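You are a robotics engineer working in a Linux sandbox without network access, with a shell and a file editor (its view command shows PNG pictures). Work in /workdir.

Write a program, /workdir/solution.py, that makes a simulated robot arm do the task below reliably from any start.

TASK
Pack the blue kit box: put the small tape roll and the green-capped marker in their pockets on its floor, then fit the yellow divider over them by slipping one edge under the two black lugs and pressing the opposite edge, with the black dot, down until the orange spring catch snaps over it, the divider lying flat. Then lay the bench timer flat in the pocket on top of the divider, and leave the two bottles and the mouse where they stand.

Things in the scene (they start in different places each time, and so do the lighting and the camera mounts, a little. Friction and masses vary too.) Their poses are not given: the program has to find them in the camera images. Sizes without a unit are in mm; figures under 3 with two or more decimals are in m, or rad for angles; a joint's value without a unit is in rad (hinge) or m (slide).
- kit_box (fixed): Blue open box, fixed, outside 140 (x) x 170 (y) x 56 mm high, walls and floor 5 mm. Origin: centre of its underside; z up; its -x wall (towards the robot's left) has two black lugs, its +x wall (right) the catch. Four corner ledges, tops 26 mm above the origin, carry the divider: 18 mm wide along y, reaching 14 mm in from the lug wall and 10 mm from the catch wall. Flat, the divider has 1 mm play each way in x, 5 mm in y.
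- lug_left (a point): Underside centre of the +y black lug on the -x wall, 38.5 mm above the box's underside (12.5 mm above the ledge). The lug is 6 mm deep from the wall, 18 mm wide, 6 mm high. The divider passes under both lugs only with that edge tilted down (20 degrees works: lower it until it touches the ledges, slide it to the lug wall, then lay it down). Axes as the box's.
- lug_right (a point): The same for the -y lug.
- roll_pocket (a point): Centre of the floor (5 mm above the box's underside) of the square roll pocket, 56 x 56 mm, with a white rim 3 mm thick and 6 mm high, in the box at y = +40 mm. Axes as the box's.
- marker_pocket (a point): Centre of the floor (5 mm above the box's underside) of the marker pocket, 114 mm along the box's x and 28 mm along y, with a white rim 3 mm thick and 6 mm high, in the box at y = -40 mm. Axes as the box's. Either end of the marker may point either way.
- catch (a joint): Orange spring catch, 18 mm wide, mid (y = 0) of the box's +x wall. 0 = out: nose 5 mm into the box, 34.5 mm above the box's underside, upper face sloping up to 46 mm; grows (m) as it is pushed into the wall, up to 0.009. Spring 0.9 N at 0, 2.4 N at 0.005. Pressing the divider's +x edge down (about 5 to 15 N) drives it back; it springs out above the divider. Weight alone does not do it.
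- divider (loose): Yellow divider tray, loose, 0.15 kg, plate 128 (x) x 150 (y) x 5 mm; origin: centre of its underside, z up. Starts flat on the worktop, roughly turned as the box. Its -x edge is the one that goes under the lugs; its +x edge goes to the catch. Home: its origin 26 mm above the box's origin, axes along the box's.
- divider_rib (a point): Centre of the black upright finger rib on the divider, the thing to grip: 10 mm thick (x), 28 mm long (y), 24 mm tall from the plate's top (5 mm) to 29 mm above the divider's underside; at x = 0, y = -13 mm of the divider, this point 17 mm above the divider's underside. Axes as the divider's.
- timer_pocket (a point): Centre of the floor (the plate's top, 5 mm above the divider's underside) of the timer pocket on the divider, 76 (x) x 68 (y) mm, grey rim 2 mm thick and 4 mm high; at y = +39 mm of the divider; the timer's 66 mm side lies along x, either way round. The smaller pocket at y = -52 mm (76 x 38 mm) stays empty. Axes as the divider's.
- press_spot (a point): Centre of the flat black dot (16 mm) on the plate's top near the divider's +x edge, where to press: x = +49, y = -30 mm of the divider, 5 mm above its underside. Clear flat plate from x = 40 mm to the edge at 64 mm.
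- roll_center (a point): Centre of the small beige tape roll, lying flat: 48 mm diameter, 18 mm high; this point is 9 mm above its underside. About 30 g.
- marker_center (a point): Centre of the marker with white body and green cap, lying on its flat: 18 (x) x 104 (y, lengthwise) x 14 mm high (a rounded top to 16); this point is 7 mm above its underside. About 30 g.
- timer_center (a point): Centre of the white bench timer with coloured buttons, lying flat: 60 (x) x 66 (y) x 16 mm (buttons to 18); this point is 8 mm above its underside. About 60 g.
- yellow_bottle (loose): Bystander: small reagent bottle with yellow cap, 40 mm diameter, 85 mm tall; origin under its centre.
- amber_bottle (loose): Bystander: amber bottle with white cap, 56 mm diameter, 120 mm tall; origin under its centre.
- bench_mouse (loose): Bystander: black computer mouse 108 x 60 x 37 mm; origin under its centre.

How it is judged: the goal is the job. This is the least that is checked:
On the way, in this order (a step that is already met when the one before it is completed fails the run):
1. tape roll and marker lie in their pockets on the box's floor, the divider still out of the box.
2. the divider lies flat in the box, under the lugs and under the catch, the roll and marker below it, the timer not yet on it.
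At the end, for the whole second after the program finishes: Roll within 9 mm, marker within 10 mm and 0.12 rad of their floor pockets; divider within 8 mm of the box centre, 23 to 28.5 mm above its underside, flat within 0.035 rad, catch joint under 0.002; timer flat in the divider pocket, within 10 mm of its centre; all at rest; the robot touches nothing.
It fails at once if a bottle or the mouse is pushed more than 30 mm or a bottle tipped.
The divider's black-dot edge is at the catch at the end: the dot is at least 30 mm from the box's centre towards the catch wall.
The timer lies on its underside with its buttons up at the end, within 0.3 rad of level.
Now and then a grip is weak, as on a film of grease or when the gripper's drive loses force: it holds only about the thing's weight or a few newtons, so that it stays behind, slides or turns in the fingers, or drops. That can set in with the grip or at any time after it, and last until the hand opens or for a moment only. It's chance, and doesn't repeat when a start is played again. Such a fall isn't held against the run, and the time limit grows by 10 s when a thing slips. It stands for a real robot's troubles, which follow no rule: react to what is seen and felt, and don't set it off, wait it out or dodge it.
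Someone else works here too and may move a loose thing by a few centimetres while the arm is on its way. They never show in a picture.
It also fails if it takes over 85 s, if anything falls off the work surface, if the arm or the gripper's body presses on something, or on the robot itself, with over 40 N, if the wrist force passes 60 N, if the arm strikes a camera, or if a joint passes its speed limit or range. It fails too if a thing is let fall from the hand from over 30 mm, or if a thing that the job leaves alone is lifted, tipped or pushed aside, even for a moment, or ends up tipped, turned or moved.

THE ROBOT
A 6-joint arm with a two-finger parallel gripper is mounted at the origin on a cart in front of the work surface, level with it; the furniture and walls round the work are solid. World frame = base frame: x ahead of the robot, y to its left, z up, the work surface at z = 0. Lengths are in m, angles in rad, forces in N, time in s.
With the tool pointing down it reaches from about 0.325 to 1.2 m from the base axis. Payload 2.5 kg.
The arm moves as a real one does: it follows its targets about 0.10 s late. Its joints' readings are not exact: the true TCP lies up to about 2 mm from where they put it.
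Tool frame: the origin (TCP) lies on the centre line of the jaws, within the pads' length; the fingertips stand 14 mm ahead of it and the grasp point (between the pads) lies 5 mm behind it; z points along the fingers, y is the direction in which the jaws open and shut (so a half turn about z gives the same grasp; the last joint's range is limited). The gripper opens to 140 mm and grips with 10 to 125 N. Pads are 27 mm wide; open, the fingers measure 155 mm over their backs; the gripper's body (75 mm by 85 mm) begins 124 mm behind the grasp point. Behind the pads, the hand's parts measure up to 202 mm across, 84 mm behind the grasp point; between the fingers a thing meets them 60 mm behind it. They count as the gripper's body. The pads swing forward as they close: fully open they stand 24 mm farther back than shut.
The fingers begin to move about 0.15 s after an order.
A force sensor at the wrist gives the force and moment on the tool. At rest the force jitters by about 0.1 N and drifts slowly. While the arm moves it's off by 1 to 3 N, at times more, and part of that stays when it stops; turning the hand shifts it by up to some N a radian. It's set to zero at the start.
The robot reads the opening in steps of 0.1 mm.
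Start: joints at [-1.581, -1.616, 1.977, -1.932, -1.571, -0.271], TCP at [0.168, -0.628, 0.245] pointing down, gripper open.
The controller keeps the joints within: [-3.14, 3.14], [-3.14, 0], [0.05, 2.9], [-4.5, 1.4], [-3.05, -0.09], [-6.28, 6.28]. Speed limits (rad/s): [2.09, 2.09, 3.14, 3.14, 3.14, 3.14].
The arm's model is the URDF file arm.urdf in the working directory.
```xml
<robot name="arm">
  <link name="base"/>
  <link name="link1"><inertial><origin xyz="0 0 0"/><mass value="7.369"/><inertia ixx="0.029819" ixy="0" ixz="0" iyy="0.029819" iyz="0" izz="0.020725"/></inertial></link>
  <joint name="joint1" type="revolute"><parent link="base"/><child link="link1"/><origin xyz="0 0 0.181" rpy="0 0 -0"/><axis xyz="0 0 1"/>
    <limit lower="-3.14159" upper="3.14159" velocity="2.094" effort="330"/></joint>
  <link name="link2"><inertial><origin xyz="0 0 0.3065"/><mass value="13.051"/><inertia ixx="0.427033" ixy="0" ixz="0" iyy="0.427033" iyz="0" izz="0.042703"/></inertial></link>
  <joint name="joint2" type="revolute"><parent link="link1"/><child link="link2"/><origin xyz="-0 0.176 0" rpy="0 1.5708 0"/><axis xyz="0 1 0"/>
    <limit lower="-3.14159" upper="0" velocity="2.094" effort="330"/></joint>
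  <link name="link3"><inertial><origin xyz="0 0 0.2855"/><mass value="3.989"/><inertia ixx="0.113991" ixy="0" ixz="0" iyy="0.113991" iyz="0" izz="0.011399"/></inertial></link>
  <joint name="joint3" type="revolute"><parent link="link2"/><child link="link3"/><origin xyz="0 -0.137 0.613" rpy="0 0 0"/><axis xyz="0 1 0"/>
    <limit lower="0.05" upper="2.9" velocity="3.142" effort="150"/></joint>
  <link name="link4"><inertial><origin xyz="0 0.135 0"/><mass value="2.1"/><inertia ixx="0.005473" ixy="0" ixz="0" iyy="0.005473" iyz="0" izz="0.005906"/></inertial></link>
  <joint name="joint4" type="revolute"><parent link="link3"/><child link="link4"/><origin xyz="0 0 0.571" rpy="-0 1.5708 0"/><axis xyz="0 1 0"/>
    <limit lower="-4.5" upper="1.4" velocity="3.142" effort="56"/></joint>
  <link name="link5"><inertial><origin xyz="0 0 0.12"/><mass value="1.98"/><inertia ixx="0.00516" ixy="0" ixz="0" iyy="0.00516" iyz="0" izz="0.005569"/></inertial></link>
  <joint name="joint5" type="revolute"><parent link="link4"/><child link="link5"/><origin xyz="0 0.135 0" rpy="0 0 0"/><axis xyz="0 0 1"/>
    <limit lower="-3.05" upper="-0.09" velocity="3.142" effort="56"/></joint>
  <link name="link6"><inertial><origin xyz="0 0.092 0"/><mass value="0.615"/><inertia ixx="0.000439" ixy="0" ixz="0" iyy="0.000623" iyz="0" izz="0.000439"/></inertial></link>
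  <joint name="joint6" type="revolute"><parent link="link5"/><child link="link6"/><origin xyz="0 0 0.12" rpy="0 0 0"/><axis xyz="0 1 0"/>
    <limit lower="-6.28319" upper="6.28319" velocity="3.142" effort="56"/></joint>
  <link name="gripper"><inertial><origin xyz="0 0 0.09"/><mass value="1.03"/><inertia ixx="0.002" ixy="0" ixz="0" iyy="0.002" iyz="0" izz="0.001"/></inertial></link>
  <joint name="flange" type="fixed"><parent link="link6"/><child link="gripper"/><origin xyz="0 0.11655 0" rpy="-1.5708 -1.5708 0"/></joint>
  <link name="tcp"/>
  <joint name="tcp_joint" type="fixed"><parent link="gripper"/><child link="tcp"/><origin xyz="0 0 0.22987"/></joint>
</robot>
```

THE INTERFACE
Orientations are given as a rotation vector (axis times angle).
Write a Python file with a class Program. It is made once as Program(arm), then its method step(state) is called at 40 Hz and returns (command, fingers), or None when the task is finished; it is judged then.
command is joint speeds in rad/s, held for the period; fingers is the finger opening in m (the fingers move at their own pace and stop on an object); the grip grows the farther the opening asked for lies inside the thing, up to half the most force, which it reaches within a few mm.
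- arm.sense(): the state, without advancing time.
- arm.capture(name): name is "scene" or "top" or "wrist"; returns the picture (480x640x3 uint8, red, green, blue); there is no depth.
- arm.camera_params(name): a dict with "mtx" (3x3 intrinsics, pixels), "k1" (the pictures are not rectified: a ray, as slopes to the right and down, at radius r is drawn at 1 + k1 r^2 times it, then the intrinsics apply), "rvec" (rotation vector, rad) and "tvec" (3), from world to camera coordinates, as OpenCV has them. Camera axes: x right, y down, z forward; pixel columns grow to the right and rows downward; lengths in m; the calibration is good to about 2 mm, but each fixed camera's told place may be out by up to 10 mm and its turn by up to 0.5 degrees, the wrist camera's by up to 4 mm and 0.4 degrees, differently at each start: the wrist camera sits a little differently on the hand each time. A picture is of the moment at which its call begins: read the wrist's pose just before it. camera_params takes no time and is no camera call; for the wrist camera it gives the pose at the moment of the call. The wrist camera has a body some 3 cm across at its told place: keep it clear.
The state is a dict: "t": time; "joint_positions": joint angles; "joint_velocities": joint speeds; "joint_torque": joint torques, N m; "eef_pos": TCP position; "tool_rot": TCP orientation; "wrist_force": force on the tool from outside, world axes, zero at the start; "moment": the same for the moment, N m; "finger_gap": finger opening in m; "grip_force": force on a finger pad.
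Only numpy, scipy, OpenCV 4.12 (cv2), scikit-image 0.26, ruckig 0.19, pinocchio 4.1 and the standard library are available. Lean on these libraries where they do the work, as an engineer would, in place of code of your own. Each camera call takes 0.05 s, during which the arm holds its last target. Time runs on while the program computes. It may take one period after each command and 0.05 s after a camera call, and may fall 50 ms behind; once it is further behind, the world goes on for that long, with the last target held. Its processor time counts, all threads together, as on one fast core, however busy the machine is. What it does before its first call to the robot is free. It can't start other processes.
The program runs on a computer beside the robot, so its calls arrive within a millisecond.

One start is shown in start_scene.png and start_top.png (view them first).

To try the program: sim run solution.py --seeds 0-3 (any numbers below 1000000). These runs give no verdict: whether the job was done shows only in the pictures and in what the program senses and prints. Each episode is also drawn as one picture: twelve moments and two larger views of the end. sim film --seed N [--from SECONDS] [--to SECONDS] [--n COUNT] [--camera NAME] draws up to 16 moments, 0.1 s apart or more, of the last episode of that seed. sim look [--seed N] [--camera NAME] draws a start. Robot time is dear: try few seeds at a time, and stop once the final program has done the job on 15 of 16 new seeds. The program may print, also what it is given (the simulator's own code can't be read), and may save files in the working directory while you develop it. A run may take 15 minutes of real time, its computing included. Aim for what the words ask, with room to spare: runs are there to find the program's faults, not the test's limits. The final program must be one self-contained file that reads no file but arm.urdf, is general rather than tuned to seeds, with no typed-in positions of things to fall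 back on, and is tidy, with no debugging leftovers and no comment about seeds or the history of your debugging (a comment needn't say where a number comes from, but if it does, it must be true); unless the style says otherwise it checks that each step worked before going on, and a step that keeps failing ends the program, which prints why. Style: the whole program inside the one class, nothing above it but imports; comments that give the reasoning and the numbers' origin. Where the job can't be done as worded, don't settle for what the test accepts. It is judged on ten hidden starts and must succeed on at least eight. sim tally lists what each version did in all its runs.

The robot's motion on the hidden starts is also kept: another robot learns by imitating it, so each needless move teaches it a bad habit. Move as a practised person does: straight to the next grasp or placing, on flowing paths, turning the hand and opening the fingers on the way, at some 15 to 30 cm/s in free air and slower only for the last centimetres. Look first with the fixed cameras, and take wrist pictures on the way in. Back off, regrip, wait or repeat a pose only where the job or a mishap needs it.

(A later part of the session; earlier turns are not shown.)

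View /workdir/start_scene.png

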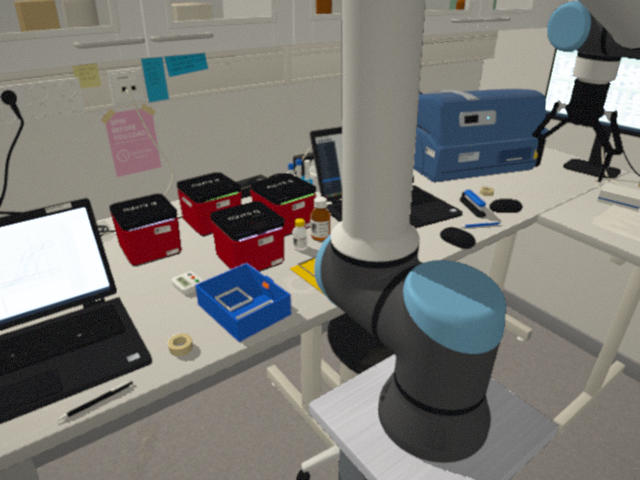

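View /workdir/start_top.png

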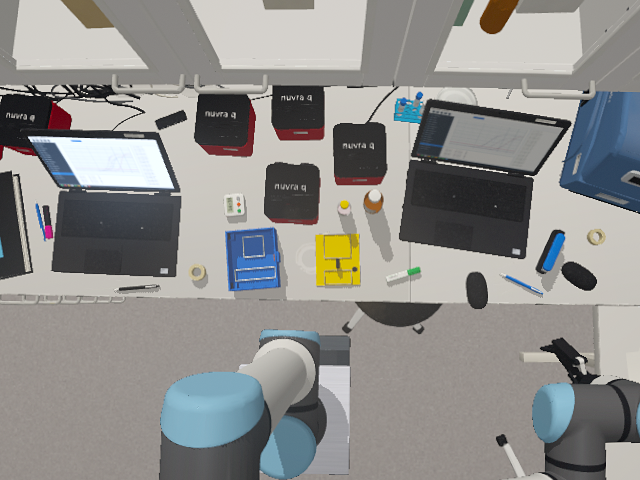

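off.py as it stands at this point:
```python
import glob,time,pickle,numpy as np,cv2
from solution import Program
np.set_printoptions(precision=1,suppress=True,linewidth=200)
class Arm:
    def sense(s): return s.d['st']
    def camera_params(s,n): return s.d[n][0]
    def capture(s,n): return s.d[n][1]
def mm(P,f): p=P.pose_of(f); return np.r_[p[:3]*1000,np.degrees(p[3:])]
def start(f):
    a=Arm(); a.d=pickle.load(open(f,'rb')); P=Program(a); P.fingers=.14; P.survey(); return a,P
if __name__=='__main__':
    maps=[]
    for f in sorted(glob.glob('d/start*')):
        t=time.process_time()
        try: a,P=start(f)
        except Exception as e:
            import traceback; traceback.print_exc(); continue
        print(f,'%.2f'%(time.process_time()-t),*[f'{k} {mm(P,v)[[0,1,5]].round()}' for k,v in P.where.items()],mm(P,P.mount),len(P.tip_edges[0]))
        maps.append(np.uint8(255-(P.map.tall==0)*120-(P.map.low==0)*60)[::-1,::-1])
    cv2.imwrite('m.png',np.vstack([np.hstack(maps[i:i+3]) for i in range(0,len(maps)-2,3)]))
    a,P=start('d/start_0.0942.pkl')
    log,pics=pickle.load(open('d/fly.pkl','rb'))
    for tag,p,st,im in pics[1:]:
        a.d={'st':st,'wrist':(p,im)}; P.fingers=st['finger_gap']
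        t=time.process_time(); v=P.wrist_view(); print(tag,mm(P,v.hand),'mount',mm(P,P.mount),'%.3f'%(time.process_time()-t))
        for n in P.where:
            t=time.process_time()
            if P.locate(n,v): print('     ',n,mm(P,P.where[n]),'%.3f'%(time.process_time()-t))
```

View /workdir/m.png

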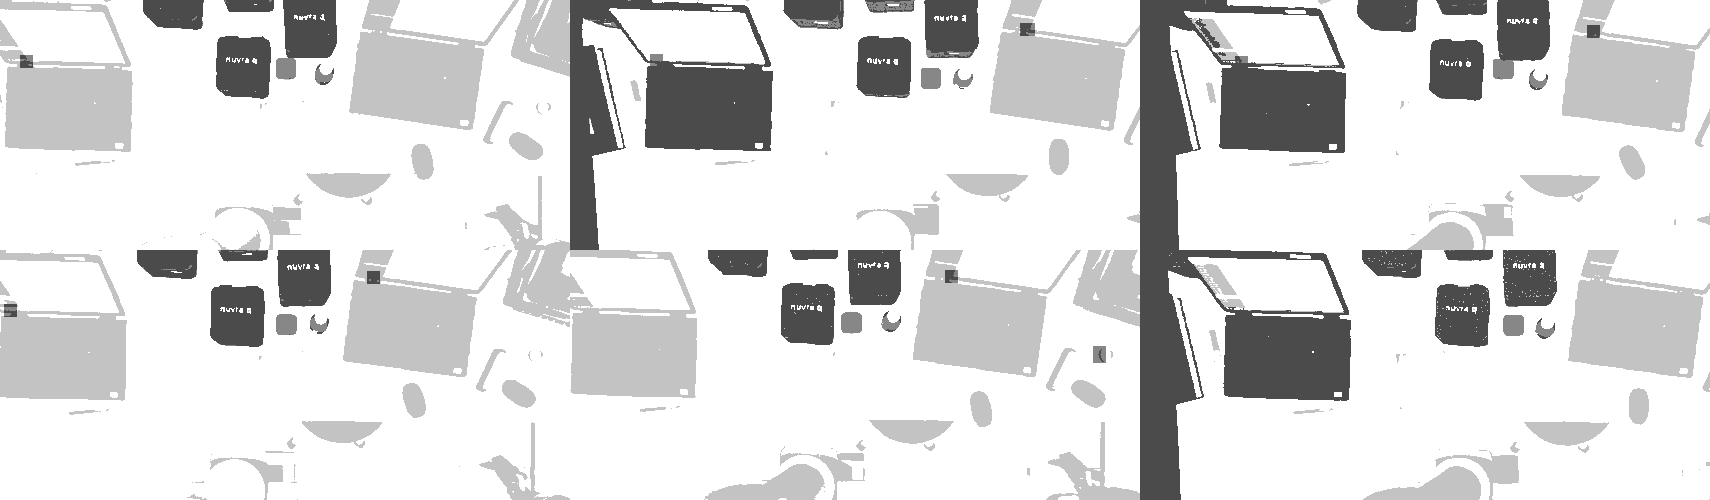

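```bash
cd /workdir; cat > t.py <<'E'
from off import *
np.set_printoptions(precision=2)
W=[];T=[]
for f in sorted(glob.glob('d/start*')):
    a=Arm(); a.d=pickle.load(open(f,'rb')); P=Program(a); P.fingers=.14
    v=P.view('top'); w=P.view('wrist')
    W.append(cv2.resize(a.d['wrist'][1][...,::-1],(480,360)))
    print(f,'finger',w.image[290:305,480:495].mean((0,1)),w.image[400:420,200:220].mean((0,1)),'floor',w.image[280:300,440:455].mean((0,1)))
    o=np.uint8(np.clip(v.image*200,0,255))[...,::-1].copy()
    for c,col in (('orange',(0,0,255)),('green',(0,255,0)),('beige',(255,0,255)),('display',(255,255,0))): o[P.mask(v.image,c)]=col
    T.append(cv2.resize(o[170:320,160:460],None,fx=2,fy=2,interpolation=0))
cv2.imwrite('m.png',np.vstack([np.hstack(W[i:i+4]) for i in (0,4,8)]))
cv2.imwrite('m2.png',np.vstack([np.hstack(T[i:i+3]) for i in (0,3,6,9)]))
E
python3 t.py
```

View /workdir/m.png

View /workdir/m2.png

```text
d/start_0.0942.pkl finger [0.08 0.08 0.09] [0.08 0.08 0.09] floor [0.66 0.64 0.64]
d/start_0.0973.pkl finger [0.2 0.2 0.2] [0.12 0.12 0.13] floor [0.64 0.64 0.66]
d/start_0.0981.pkl finger [0.1  0.1  0.11] [0.1  0.1  0.11] floor [0.67 0.66 0.66]
d/start_0.1006.pkl finger [0.16 0.15 0.16] [0.12 0.13 0.13] floor [0.63 0.63 0.64]
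d/start_0.1014.pkl finger [0.25 0.24 0.24] [0.1  0.1  0.11] floor [0.72 0.7  0.69]
d/start_0.1028.pkl finger [0.07 0.07 0.08] [0.09 0.08 0.09] floor [0.63 0.63 0.66]
d/start_0.1082.pkl finger [0.09 0.1  0.11] [0.09 0.1  0.1 ] floor [0.68 0.67 0.67]
d/start_0.1091.pkl finger [0.08 0.08 0.08] [0.08 0.08 0.09] floor [0.63 0.63 0.67]
d/start_0.1142.pkl finger [0.12 0.12 0.13] [0.09 0.1  0.1 ] floor [0.72 0.7  0.7 ]
d/start_0.1150.pkl finger [0.09 0.1  0.1 ] [0.09 0.1  0.11] floor [0.7  0.69 0.68]
d/start_0.1283.pkl finger [0.07 0.07 0.08] [0.08 0.08 0.08] floor [0.64 0.64 0.65]
d/start_0.1346.pkl finger [0.08 0.08 0.09] [0.09 0.09 0.09] floor [0.63 0.62 0.63]
```

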